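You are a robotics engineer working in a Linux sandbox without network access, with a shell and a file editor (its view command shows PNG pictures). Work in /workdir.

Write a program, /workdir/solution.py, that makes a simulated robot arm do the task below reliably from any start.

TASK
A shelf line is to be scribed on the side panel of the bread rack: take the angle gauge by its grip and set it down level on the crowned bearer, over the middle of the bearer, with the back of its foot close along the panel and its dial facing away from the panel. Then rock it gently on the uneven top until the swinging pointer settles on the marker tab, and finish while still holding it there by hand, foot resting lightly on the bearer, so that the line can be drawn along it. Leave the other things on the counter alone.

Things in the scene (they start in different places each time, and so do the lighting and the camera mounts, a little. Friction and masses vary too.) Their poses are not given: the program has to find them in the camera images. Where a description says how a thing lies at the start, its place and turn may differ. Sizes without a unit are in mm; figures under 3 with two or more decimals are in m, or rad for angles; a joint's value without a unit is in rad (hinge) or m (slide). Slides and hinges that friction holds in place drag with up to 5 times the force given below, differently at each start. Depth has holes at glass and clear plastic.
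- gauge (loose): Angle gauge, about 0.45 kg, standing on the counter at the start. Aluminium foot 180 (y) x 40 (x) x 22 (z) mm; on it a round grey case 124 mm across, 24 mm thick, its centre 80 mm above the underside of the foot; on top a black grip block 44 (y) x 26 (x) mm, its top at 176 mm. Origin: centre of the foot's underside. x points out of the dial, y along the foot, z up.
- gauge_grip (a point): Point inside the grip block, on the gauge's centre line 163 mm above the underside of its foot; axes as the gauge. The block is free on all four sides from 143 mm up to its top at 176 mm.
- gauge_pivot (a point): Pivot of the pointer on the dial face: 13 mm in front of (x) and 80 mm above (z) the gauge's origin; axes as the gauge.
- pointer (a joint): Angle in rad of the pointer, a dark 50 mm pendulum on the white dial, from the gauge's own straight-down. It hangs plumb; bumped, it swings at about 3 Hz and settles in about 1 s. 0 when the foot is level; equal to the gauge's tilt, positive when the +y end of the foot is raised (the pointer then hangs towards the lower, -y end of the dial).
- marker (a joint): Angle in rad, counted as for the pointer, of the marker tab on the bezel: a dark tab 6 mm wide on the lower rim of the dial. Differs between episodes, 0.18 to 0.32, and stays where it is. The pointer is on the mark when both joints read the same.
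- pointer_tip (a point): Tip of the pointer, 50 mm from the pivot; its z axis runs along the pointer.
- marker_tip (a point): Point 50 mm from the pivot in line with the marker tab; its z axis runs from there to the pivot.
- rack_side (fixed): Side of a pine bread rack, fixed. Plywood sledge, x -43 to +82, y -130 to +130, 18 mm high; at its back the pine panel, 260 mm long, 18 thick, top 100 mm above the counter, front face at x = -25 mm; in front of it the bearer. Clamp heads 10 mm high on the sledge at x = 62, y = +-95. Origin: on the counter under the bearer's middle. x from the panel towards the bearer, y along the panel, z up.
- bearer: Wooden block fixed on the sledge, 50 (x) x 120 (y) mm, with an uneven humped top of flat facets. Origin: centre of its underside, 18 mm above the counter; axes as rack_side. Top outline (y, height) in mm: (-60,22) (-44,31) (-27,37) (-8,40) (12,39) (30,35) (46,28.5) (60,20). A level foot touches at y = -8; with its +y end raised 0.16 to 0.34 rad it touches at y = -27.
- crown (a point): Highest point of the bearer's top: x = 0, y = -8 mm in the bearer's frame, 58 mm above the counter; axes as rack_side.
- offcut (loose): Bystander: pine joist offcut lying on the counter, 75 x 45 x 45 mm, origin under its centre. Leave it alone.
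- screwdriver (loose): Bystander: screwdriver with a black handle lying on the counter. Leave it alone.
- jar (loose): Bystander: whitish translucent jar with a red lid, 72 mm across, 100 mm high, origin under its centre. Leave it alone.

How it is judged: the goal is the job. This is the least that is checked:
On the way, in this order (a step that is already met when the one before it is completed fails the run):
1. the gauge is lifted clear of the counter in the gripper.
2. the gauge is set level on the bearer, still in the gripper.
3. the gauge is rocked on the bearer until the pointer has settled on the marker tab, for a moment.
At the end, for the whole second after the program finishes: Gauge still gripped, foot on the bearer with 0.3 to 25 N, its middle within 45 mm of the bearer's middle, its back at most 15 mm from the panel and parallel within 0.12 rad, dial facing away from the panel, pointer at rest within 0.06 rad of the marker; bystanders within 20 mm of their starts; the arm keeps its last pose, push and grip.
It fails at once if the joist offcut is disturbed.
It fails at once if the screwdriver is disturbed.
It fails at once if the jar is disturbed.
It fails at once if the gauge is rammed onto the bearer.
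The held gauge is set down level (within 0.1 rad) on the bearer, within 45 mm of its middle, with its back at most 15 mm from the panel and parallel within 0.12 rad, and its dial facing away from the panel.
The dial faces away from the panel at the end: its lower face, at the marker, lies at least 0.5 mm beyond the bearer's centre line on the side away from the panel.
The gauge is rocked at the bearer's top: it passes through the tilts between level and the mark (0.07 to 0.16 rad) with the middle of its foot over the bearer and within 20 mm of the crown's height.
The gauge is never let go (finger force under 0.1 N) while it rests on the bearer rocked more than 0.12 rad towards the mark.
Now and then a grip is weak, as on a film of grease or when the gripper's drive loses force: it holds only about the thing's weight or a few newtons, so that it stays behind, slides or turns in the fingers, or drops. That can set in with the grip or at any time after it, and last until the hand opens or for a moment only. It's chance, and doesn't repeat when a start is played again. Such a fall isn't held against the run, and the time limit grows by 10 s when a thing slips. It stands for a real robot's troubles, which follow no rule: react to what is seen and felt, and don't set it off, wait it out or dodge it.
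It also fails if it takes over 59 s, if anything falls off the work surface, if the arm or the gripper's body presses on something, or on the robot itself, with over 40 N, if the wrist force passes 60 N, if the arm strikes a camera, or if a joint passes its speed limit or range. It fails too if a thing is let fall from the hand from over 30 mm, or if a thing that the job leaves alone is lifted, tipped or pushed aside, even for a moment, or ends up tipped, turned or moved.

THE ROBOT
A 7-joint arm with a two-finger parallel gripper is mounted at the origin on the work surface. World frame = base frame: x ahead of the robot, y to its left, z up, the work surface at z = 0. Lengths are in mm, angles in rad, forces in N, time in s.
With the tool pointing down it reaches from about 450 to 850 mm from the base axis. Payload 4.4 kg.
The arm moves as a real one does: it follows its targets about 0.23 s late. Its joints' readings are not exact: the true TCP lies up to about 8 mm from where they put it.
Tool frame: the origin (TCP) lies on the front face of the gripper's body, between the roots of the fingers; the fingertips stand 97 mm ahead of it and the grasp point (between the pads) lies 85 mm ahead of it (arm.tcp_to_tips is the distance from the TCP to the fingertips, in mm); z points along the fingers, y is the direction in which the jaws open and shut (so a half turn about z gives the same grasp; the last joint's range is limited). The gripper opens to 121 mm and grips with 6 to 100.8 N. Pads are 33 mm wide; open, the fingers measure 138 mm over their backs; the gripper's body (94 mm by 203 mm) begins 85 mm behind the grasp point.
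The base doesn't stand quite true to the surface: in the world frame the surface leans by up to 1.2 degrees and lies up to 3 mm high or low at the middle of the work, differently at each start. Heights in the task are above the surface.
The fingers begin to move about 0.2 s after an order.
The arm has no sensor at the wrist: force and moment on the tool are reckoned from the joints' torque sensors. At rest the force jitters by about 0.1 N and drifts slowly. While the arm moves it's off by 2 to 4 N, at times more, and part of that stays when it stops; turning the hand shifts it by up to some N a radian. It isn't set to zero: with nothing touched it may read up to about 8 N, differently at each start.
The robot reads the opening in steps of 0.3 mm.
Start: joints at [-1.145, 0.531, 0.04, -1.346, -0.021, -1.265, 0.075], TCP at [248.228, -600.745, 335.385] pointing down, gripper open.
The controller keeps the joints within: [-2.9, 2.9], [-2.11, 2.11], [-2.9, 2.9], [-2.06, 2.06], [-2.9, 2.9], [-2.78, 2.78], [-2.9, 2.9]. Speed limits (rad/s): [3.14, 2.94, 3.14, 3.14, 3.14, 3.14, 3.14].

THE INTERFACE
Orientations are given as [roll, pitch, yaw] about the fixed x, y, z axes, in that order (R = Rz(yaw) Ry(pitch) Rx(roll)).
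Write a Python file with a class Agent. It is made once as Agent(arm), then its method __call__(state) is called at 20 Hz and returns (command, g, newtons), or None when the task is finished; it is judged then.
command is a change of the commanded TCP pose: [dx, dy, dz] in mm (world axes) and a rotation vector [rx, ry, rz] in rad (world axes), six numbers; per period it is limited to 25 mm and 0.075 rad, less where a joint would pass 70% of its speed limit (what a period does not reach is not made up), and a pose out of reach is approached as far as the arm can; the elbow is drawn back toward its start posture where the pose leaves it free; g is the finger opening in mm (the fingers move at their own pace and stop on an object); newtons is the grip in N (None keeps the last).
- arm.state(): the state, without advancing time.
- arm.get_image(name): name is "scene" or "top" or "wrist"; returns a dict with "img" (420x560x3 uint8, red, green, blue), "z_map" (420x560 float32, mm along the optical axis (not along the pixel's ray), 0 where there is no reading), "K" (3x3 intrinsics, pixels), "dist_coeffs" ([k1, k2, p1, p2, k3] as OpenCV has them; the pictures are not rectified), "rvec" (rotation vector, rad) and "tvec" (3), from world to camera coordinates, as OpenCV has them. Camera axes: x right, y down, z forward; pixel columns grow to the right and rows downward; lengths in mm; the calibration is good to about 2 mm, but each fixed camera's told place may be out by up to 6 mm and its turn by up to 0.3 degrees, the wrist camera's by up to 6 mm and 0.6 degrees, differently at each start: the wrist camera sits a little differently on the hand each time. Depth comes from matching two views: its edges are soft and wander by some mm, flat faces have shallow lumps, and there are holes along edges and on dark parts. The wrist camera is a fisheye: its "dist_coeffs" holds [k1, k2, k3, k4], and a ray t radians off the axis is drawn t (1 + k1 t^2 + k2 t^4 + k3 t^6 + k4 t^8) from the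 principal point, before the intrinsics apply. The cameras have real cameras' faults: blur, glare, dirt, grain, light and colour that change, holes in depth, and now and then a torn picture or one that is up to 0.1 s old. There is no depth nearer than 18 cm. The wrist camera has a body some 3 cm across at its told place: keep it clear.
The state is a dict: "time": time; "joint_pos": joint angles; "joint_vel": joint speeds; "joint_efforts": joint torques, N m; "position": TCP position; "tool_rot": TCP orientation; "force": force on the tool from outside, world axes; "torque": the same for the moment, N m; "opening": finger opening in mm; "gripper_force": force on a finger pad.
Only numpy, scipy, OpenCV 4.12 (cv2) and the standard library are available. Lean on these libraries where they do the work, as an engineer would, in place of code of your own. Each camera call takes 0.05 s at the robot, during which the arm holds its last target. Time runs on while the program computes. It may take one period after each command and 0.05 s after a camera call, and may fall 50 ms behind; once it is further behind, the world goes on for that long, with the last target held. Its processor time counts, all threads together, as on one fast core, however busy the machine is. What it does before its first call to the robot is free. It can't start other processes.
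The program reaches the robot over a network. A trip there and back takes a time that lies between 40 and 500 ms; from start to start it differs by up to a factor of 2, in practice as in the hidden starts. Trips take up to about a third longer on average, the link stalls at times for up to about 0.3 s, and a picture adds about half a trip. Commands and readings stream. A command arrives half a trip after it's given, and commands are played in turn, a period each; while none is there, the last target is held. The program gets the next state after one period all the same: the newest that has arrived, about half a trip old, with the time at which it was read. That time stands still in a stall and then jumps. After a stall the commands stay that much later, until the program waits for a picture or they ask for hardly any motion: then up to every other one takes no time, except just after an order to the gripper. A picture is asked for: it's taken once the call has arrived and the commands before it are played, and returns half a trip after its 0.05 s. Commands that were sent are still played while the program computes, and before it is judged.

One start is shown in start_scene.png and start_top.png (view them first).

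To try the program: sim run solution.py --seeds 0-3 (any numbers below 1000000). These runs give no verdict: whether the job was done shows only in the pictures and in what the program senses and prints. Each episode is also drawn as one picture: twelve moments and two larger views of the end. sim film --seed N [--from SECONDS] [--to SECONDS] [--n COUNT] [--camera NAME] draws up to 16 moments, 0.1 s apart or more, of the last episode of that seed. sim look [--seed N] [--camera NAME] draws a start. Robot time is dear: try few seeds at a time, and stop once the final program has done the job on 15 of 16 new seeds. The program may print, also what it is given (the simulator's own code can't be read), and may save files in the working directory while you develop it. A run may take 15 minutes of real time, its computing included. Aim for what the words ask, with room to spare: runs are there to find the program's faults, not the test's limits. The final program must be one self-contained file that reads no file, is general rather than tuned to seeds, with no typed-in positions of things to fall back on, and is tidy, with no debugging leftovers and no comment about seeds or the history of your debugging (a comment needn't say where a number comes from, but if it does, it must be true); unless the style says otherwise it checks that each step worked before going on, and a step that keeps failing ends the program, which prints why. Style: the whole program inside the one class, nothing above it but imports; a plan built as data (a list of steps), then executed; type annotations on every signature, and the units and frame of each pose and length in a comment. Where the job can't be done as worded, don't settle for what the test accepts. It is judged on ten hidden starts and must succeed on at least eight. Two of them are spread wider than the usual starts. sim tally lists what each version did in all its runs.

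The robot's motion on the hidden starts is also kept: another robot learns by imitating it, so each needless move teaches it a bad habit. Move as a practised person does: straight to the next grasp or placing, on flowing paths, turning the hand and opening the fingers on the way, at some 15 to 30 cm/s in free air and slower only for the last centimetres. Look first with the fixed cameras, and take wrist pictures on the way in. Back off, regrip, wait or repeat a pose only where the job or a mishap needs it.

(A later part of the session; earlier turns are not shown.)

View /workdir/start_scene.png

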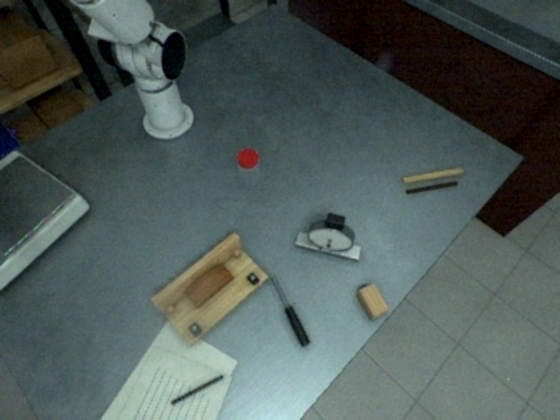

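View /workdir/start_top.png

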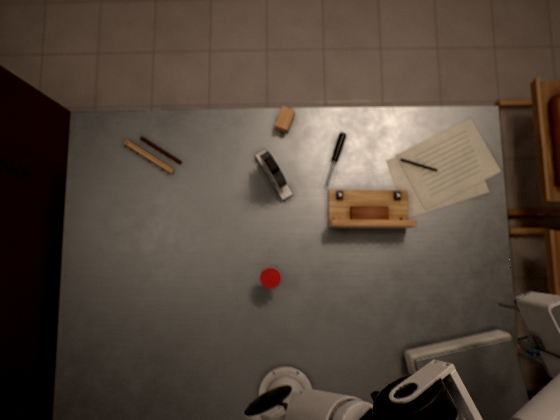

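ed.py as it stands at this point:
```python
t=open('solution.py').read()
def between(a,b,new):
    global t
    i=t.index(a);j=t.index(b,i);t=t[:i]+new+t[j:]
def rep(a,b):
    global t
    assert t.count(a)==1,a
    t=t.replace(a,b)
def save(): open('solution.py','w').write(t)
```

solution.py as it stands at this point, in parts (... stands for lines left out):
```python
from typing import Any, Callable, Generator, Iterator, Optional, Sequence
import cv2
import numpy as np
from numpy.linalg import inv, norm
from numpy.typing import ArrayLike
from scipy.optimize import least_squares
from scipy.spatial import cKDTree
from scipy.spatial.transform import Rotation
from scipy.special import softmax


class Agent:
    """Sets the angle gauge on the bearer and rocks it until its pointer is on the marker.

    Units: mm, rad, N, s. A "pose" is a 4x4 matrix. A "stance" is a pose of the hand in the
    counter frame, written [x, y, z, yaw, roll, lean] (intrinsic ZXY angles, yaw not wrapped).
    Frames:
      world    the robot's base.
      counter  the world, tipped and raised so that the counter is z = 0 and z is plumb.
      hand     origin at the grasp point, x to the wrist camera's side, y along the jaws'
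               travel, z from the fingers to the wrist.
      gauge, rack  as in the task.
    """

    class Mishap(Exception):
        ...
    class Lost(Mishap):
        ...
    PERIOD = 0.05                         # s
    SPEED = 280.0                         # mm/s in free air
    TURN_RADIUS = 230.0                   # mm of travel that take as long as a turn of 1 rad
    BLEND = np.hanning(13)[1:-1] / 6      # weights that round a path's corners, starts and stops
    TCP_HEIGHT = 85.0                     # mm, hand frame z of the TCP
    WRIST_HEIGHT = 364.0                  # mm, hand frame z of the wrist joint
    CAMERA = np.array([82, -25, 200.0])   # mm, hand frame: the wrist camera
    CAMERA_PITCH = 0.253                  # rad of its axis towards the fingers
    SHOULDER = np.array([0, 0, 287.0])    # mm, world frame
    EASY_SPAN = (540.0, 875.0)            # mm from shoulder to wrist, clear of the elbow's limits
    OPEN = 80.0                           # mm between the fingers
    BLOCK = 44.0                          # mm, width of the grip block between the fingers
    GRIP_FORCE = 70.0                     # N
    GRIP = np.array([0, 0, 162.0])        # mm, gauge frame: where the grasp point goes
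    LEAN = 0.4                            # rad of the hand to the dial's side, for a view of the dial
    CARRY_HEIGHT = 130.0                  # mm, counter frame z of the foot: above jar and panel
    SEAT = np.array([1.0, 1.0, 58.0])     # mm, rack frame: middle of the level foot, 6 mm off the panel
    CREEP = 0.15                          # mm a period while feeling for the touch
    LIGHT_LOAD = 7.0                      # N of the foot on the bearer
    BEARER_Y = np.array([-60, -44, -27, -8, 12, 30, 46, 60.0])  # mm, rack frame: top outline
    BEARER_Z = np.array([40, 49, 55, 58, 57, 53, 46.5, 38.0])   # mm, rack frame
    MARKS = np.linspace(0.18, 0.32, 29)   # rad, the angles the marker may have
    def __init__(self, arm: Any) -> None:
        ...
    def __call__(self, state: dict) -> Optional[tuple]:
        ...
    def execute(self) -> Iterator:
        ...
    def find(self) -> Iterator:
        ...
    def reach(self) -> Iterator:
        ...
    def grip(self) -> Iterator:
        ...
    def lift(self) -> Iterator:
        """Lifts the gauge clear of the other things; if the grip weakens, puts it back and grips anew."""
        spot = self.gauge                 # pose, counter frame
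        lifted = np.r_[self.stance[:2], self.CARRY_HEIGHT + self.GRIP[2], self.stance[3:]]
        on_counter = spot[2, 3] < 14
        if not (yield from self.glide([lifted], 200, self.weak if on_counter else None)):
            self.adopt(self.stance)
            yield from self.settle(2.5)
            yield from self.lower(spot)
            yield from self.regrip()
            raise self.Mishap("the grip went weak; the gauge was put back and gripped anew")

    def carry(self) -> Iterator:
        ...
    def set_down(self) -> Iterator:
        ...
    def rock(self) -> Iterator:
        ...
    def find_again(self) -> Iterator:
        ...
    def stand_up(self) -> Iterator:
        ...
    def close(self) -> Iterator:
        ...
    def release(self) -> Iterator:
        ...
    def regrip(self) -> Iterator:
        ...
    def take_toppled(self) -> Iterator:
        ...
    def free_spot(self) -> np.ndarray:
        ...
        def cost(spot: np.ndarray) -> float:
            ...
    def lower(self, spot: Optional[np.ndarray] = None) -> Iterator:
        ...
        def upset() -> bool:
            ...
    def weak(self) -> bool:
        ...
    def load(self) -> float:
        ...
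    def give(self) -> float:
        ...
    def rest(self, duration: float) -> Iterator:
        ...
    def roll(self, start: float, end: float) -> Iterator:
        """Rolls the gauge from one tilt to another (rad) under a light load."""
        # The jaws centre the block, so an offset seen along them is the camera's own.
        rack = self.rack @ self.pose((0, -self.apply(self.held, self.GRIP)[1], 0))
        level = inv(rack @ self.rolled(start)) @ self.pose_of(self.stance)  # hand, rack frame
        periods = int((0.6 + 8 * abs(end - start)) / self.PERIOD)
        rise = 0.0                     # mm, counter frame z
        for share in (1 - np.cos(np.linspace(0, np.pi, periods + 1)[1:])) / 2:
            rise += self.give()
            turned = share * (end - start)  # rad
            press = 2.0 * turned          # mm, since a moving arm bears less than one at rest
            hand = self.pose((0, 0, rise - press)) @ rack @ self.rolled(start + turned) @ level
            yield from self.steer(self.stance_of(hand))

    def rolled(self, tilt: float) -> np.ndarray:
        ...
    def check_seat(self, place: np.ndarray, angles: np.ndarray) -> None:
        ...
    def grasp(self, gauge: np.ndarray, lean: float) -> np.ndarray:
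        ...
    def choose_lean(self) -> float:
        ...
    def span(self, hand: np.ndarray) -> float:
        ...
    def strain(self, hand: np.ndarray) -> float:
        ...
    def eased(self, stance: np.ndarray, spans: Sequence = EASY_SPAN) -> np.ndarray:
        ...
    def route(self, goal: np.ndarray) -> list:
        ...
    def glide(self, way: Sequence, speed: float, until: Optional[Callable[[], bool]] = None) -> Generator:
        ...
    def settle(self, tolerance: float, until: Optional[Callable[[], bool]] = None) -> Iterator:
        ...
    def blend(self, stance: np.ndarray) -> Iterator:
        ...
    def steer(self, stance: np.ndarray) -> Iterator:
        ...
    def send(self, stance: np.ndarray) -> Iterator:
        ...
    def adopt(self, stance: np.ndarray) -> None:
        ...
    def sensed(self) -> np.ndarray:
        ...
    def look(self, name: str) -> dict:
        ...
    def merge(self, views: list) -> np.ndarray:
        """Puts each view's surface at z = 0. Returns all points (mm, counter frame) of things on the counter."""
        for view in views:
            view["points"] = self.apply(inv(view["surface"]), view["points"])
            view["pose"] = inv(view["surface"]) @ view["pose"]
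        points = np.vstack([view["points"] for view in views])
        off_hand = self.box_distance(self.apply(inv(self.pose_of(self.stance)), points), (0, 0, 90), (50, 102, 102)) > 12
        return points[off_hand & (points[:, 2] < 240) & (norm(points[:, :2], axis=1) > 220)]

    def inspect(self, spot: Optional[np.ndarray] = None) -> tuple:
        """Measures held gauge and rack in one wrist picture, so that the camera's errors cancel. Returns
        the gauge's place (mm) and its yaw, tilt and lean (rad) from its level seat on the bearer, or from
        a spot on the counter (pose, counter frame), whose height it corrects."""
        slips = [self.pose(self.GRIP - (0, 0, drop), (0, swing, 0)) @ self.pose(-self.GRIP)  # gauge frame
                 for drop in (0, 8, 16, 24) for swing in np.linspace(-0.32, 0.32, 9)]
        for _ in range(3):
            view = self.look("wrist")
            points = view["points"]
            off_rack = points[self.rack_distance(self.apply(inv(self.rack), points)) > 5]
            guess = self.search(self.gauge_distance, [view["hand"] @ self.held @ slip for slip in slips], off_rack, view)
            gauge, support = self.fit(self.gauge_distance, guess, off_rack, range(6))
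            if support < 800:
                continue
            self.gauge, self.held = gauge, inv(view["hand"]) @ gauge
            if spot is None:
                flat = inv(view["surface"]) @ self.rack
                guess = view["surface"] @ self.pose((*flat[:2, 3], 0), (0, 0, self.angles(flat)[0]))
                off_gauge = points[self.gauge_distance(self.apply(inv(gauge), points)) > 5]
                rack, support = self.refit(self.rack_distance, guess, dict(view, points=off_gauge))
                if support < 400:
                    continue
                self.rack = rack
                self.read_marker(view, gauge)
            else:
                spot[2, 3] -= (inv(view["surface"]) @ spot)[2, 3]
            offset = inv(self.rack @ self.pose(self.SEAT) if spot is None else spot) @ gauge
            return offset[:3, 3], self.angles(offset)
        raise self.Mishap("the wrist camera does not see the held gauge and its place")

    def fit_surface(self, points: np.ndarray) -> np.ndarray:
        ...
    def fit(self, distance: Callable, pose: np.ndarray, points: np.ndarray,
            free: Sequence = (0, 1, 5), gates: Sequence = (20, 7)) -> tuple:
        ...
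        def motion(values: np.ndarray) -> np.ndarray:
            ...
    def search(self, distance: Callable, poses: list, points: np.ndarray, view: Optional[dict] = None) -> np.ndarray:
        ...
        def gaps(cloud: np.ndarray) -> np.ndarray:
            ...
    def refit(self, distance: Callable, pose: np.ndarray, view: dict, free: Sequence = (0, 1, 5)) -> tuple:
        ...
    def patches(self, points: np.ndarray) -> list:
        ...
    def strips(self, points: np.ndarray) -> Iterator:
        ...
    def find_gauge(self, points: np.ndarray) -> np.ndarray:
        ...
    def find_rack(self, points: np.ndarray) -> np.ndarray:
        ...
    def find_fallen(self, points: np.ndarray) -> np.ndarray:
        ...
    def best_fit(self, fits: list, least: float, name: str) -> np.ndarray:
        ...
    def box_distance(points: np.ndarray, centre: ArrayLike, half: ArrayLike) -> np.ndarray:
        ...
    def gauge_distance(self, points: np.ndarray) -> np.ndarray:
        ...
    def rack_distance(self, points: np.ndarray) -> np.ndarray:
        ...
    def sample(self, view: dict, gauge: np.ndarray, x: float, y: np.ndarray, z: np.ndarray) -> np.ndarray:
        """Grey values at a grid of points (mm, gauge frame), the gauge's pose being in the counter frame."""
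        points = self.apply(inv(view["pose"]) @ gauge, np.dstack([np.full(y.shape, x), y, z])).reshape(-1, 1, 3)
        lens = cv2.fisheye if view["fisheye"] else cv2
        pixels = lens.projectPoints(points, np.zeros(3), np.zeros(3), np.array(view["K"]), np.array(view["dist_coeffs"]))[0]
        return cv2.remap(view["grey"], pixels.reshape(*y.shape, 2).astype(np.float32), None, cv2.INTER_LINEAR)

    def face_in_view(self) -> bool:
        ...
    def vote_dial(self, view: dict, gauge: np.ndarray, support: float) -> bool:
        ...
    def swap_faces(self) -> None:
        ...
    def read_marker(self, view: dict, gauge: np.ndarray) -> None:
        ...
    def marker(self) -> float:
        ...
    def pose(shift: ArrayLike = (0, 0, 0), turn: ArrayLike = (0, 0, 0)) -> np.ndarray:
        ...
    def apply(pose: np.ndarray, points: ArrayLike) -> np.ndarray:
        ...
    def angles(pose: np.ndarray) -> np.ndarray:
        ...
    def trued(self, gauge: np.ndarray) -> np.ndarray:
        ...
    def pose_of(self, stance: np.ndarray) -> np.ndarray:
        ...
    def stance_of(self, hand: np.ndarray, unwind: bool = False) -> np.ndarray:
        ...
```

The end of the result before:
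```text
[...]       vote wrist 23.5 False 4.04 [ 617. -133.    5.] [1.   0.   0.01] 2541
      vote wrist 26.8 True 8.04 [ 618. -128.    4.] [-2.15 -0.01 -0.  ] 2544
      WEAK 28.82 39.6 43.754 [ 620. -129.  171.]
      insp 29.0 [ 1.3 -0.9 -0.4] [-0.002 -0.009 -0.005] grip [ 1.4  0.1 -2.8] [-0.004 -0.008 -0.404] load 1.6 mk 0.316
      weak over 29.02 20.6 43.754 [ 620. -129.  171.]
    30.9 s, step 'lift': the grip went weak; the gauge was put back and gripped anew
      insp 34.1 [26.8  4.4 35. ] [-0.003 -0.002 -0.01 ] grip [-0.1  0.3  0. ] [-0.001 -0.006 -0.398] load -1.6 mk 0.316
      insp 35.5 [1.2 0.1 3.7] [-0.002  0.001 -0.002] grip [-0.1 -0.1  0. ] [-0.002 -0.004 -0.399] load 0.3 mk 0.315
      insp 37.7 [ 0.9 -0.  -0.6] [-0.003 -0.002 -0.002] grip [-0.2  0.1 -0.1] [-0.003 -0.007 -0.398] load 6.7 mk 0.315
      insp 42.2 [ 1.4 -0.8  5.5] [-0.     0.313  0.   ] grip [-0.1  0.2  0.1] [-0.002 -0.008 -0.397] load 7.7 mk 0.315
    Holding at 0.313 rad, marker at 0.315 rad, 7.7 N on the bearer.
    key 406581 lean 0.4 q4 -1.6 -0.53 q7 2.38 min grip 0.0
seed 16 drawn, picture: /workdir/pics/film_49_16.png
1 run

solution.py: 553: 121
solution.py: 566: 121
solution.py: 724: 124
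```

```bash
cd /workdir; python3 - <<'E'
from ed import *
rep("""            yield from self.settle(2.5)
            yield from self.lower(spot)""","""            yield from self.settle(2.5)
            if not self.weak():
                raise self.Mishap("the grip faltered, but holds")
            yield from self.lower(spot)""")
rep("""        off_hand = self.box_distance(self.apply(inv(self.pose_of(self.stance)), points), (0, 0, 90), (50, 102, 102)) > 12
""","""        local = self.apply(inv(self.pose_of(self.stance)), points)  # mm, hand frame
        off_hand = self.box_distance(local, (0, 0, 90), (50, 102, 102)) > 12
""")
rep("""            guess = self.search(self.gauge_distance, [view["hand"] @ self.held @ slip for slip in slips], off_rack, view)
""","""            expected = view["hand"] @ self.held  # pose, counter frame
            guess = self.search(self.gauge_distance, [expected @ slip for slip in slips], off_rack, view)
""")
rep("""np.zeros(3), np.zeros(3), np.array(view["K"])""","""np.zeros(3), np.zeros(3),
                                    np.array(view["K"])""")
rep("rise = 0.0                     #","rise = 0.0                        #")
rep("""(intrinsic ZXY angles, yaw not wrapped).
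""","""(intrinsic ZXY angles, yaw not wrapped).
    Poses and points are in the counter frame wherever no other frame is named.
""")
save()
E
sim run solution.py --seeds 100-115 | sed 's/(forces smoothed.*limit)//' | grep -v printed:
```

```text
seed 100: ran (18.82 s, 0.17 s of it while the program computed)
  peaks : {'wrist_N': 8.87, 'joint_speed': 0.19}
    Holding at 0.242 rad, marker at 0.246 rad, 5.9 N on the bearer.
seed 101: ran (17.77 s, 0.19 s of it while the program computed)
  peaks : {'wrist_N': 6.64, 'joint_speed': 0.22}
    Holding at 0.249 rad, marker at 0.244 rad, 8.2 N on the bearer.
seed 102: ran (18.63 s, 0.18 s of it while the program computed)
  peaks : {'wrist_N': 5.53, 'joint_speed': 0.47}
    Holding at 0.300 rad, marker at 0.300 rad, 5.7 N on the bearer.
seed 103: ran (18.18 s, 0.17 s of it while the program computed)
  peaks : {'wrist_N': 7.76, 'joint_speed': 0.32}
    Holding at 0.208 rad, marker at 0.206 rad, 8.4 N on the bearer.
seed 104: ran (17.5 s, 0.14 s of it while the program computed)
  peaks : {'wrist_N': 7.33, 'joint_speed': 0.16}
    Holding at 0.214 rad, marker at 0.217 rad, 8.6 N on the bearer.
seed 105: ran (16.92 s, 0.12 s of it while the program computed)
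  peaks : {'wrist_N': 9.62, 'joint_speed': 0.15}
    Holding at 0.253 rad, marker at 0.258 rad, 9.9 N on the bearer.
seed 106: ran (17.72 s, 0.17 s of it while the program computed)
  peaks : {'wrist_N': 5.93, 'joint_speed': 0.22}
    Holding at 0.193 rad, marker at 0.192 rad, 7.7 N on the bearer.
seed 107: ran (18.57 s, 0.16 s of it while the program computed)
  peaks : {'wrist_N': 7.43, 'joint_speed': 0.41}
    Holding at 0.217 rad, marker at 0.218 rad, 7.5 N on the bearer.
seed 108: ran (19.07 s, 0.11 s of it while the program computed)
  peaks : {'wrist_N': 8.54, 'joint_speed': 0.25}
    Holding at 0.178 rad, marker at 0.181 rad, 9.2 N on the bearer.
seed 109: ran (16.8 s, 0.14 s of it while the program computed)
  peaks : {'wrist_N': 6.13, 'joint_speed': 0.38}
    Holding at 0.261 rad, marker at 0.261 rad, 5.9 N on the bearer.
seed 110: ran (17.87 s, 0.09 s of it while the program computed)
  peaks : {'wrist_N': 7.18, 'joint_speed': 0.41}
    Holding at 0.281 rad, marker at 0.284 rad, 7.4 N on the bearer.
seed 111: ran (18.07 s, 0.17 s of it while the program computed)
  peaks : {'wrist_N': 6.82, 'joint_speed': 0.39}
    Holding at 0.284 rad, marker at 0.288 rad, 8.2 N on the bearer.
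seed 112: ran (17.64 s, 0.14 s of it while the program computed)
  peaks : {'wrist_N': 7.9, 'joint_speed': 0.16}
    Holding at 0.203 rad, marker at 0.203 rad, 9.7 N on the bearer.
seed 113: ran (19.07 s, 0.11 s of it while the program computed)
  peaks : {'wrist_N': 6.2, 'joint_speed': 0.22}
    Holding at 0.293 rad, marker at 0.294 rad, 8.4 N on the bearer.
seed 114: ran (18.34 s, 0.11 s of it while the program computed)
  peaks : {'wrist_N': 11.4, 'joint_speed': 0.52}
    Holding at 0.245 rad, marker at 0.246 rad, 7.5 N on the bearer.
seed 115: ran (18.97 s, 0.18 s of it while the program computed)
  peaks : {'wrist_N': 7.2, 'joint_speed': 0.17}
    7.0 s, step 'lift': the grip went weak; the gauge was put back and gripped anew
    Holding at 0.206 rad, marker at 0.211 rad, 6.4 N on the bearer.
seed 100 drawn, picture: /workdir/pics/film_65_100.png
seed 101 drawn, picture: /workdir/pics/film_65_101.png
seed 102 drawn, picture: /workdir/pics/film_65_102.png
seed 103 drawn, picture: /workdir/pics/film_65_103.png
seed 104 drawn, picture: /workdir/pics/film_65_104.png
seed 105 drawn, picture: /workdir/pics/film_65_105.png
seed 106 drawn, picture: /workdir/pics/film_65_106.png
seed 107 drawn, picture: /workdir/pics/film_65_107.png
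seed 108 drawn, picture: /workdir/pics/film_65_108.png
seed 109 drawn, picture: /workdir/pics/film_65_109.png
seed 110 drawn, picture: /workdir/pics/film_65_110.png
seed 111 drawn, picture: /workdir/pics/film_65_111.png
seed 112 drawn, picture: /workdir/pics/film_65_112.png
seed 113 drawn, picture: /workdir/pics/film_65_113.png
seed 114 drawn, picture: /workdir/pics/film_65_114.png
seed 115 drawn, picture: /workdir/pics/film_65_115.png
16 run
```

```bash
cd /workdir; python3 - <<'E'
import cv2,numpy as np
A=[];B=[]
for s in range(100,116):
    f=cv2.imread(f'pics/film_65_{s}.png')
    c=cv2.resize(f[845:925,250:340],None,fx=5,fy=5,interpolation=cv2.INTER_CUBIC);c=cv2.normalize(c,None,0,255,cv2.NORM_MINMAX);cv2.putText(c,str(s),(5,20),0,.7,(0,255,0));A.append(c)
    B.append(np.hstack([f[0:225,0:300],f[450:675,900:1200]]))
cv2.imwrite('m.png',np.vstack([np.hstack(A[i*4:i*4+4]) for i in range(4)]))
B+=[B[0]*0]*2
cv2.imwrite('m2.png',np.vstack([np.hstack(B[i*3:i*3+3]) for i in range(6)]))
E
sim tally | tail -30; grep -n -i "seed\|open(\|pickle\|debug" solution.py
```

View /workdir/m.png

View /workdir/m2.png

```text
versions 1-4: 20 runs
version 5, dev.py: 8 runs, on seeds 4-11; peak wrist force 12 N, highest fall 0 mm, largest shift of a thing to be left alone 0 mm
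version 6, dev.py: 6 runs, on seeds 8,10,12-15; peak wrist force 10 N, highest fall 0 mm, largest shift of a thing to be left alone 0 mm
version 7, dev.py: 6 runs, on seeds 13-14,16-19; peak wrist force 8 N, highest fall 0 mm, largest shift of a thing to be left alone 0 mm
version 8, dev.py: 1 runs, on seeds 18; peak wrist force 6 N, highest fall 0 mm, largest shift of a thing to be left alone 0 mm
version 9, dev.py: 1 runs, on seeds 19; peak wrist force 6 N, highest fall 0 mm, largest shift of a thing to be left alone 0 mm
version 10, dev.py: 1 runs, on seeds 12; peak wrist force 8 N, highest fall 62 mm, largest shift of a thing to be left alone 0 mm
version 11, dev.py: 1 runs, on seeds 16; peak wrist force 53 N, highest fall 35 mm, largest shift of a thing to be left alone 2 mm
version 12, dev.py: 2 runs, on seeds 16,18; peak wrist force 40 N, highest fall 90 mm, largest shift of a thing to be left alone 2 mm
version 13, dev.py: 1 runs, on seeds 2; peak wrist force 8 N, highest fall 92 mm, largest shift of a thing to be left alone 0 mm
version 14, dev.py: 1 runs, on seeds 19; peak wrist force 6 N, highest fall 55 mm, largest shift of a thing to be left alone 5 mm
version 15, dev.py: 1 runs, on seeds 16; peak wrist force 8 N, highest fall 32 mm, largest shift of a thing to be left alone 1 mm
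version 16, solution.py as it stands: 16 runs, on seeds 100-115; peak wrist force 11 N, highest fall 0 mm, largest shift of a thing to be left alone 0 mm
```

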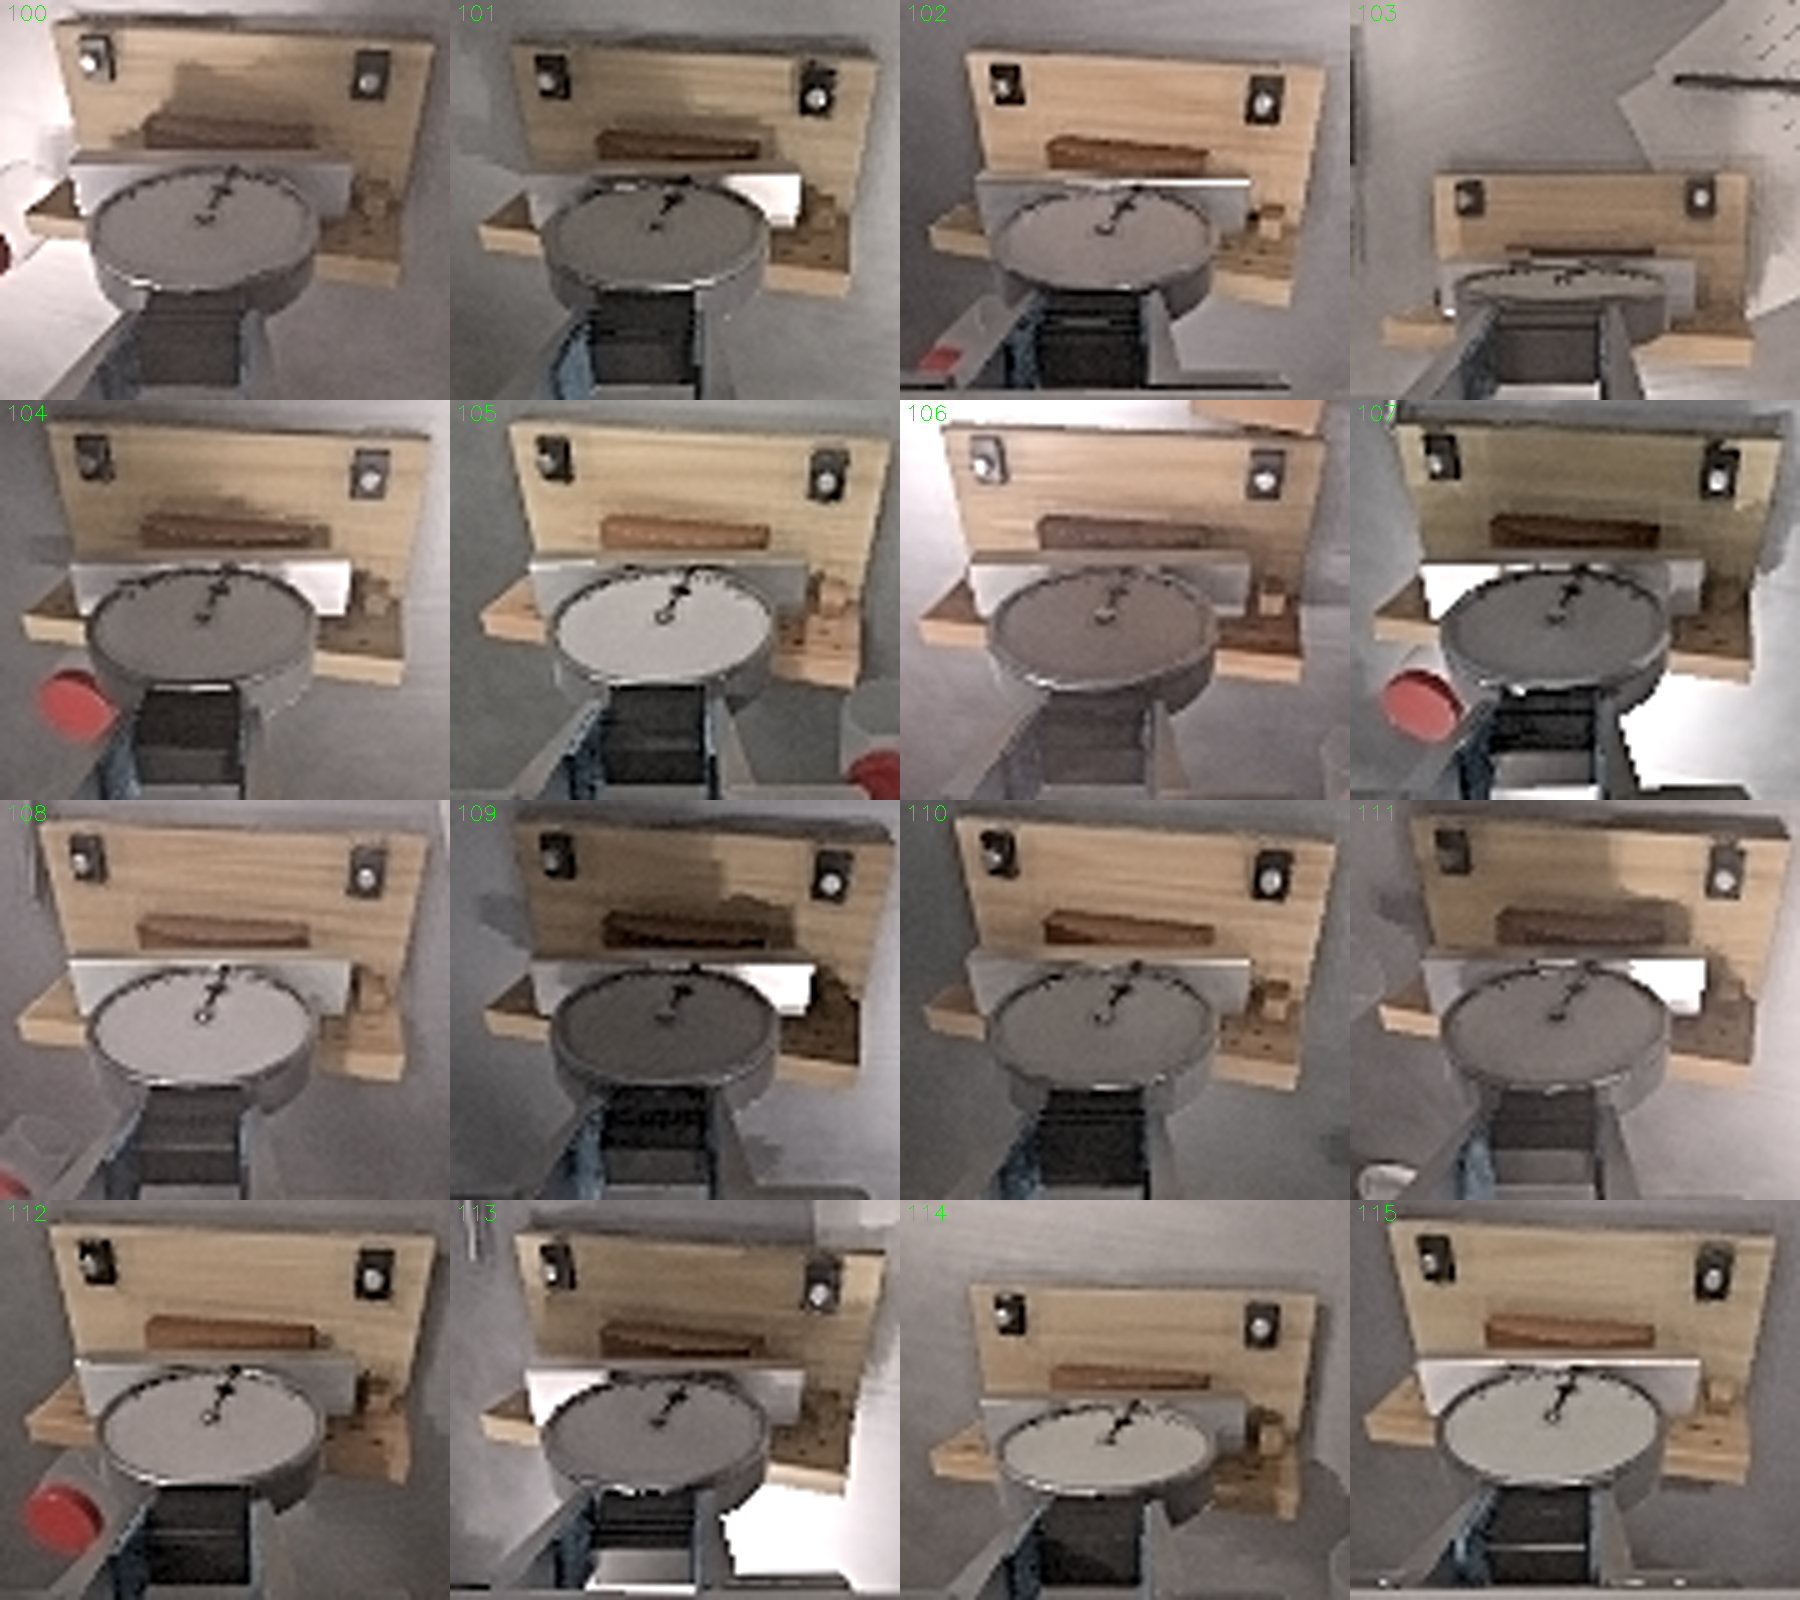

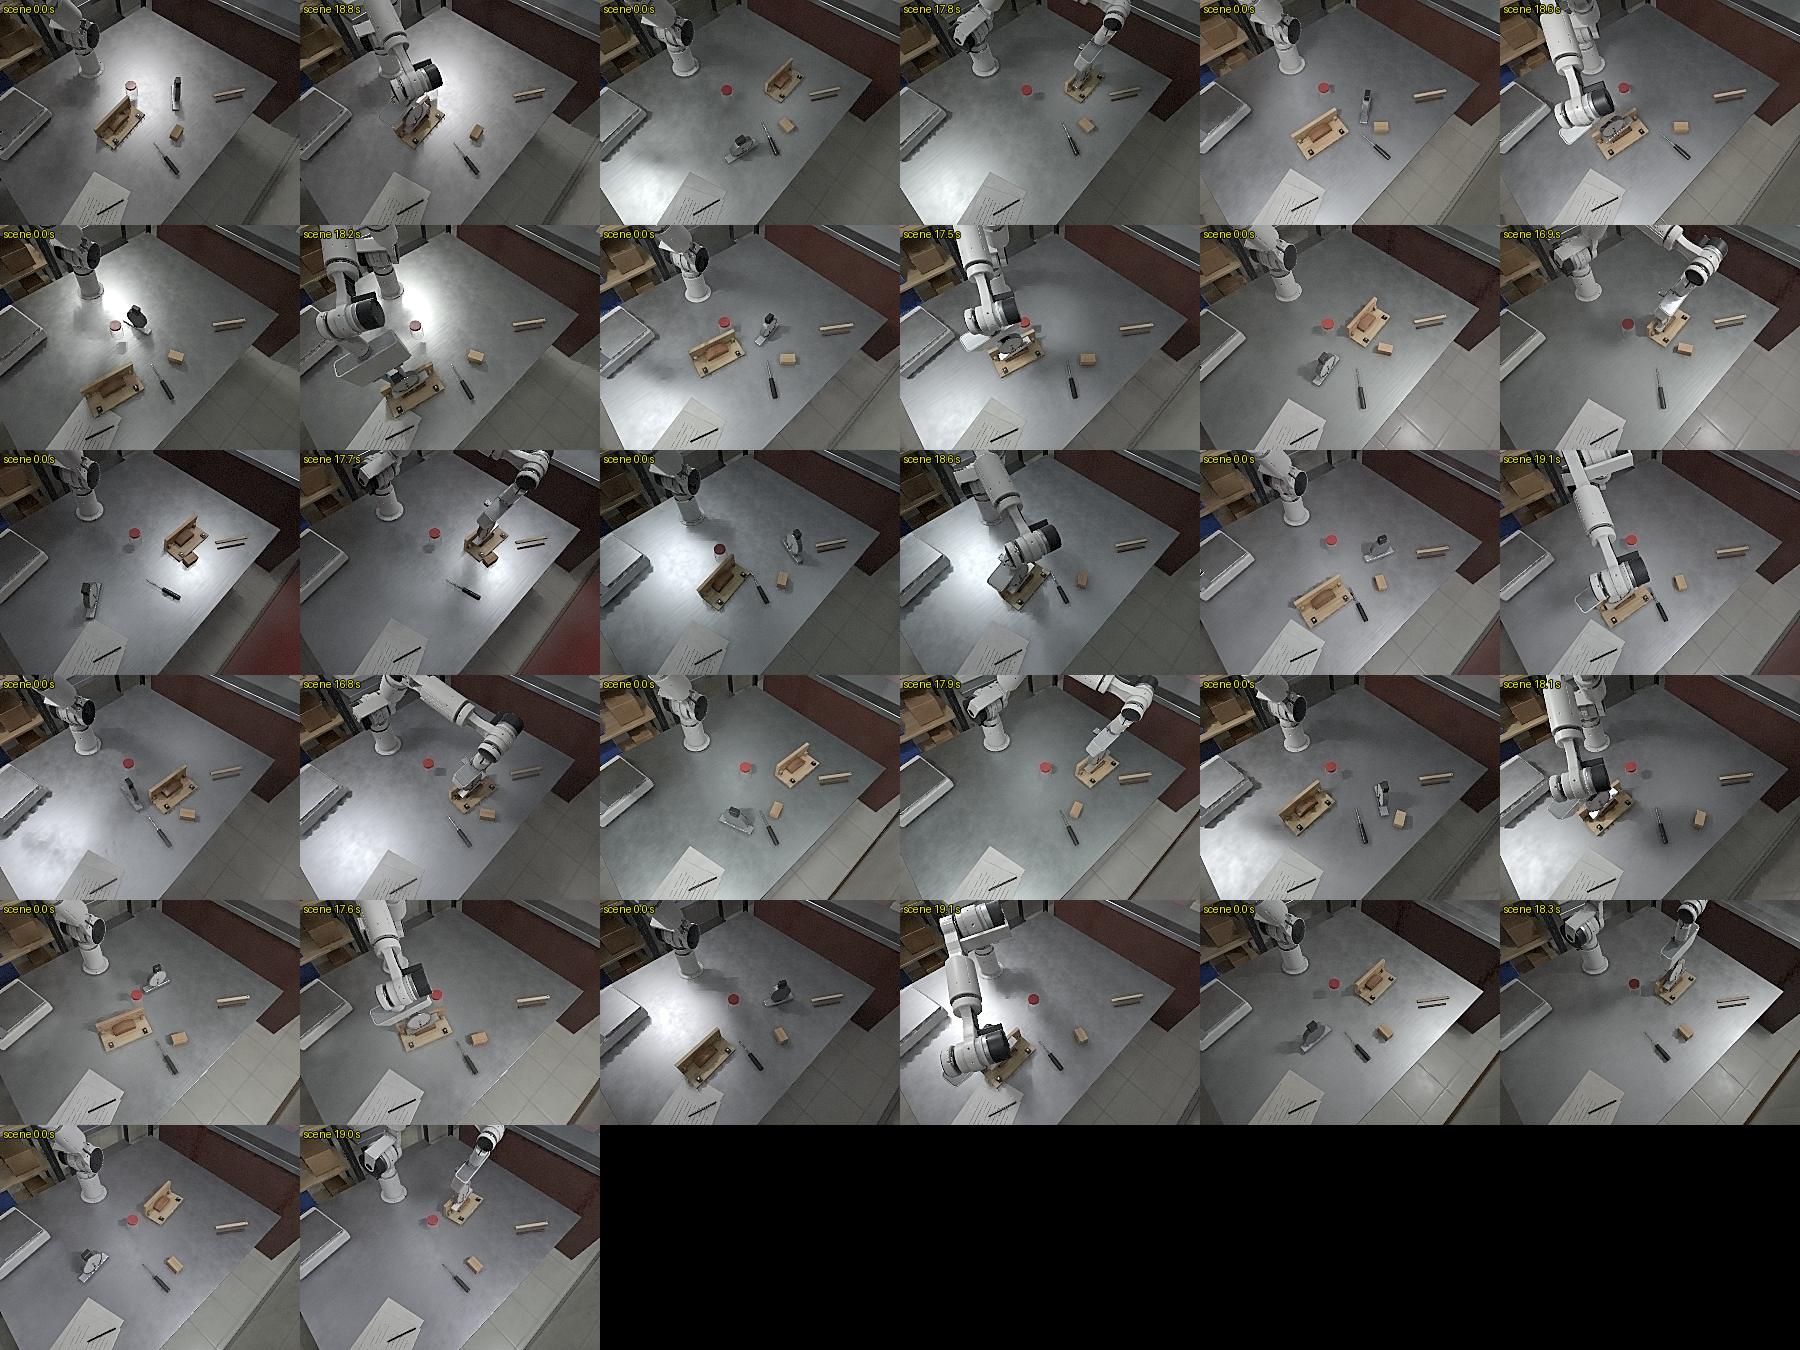

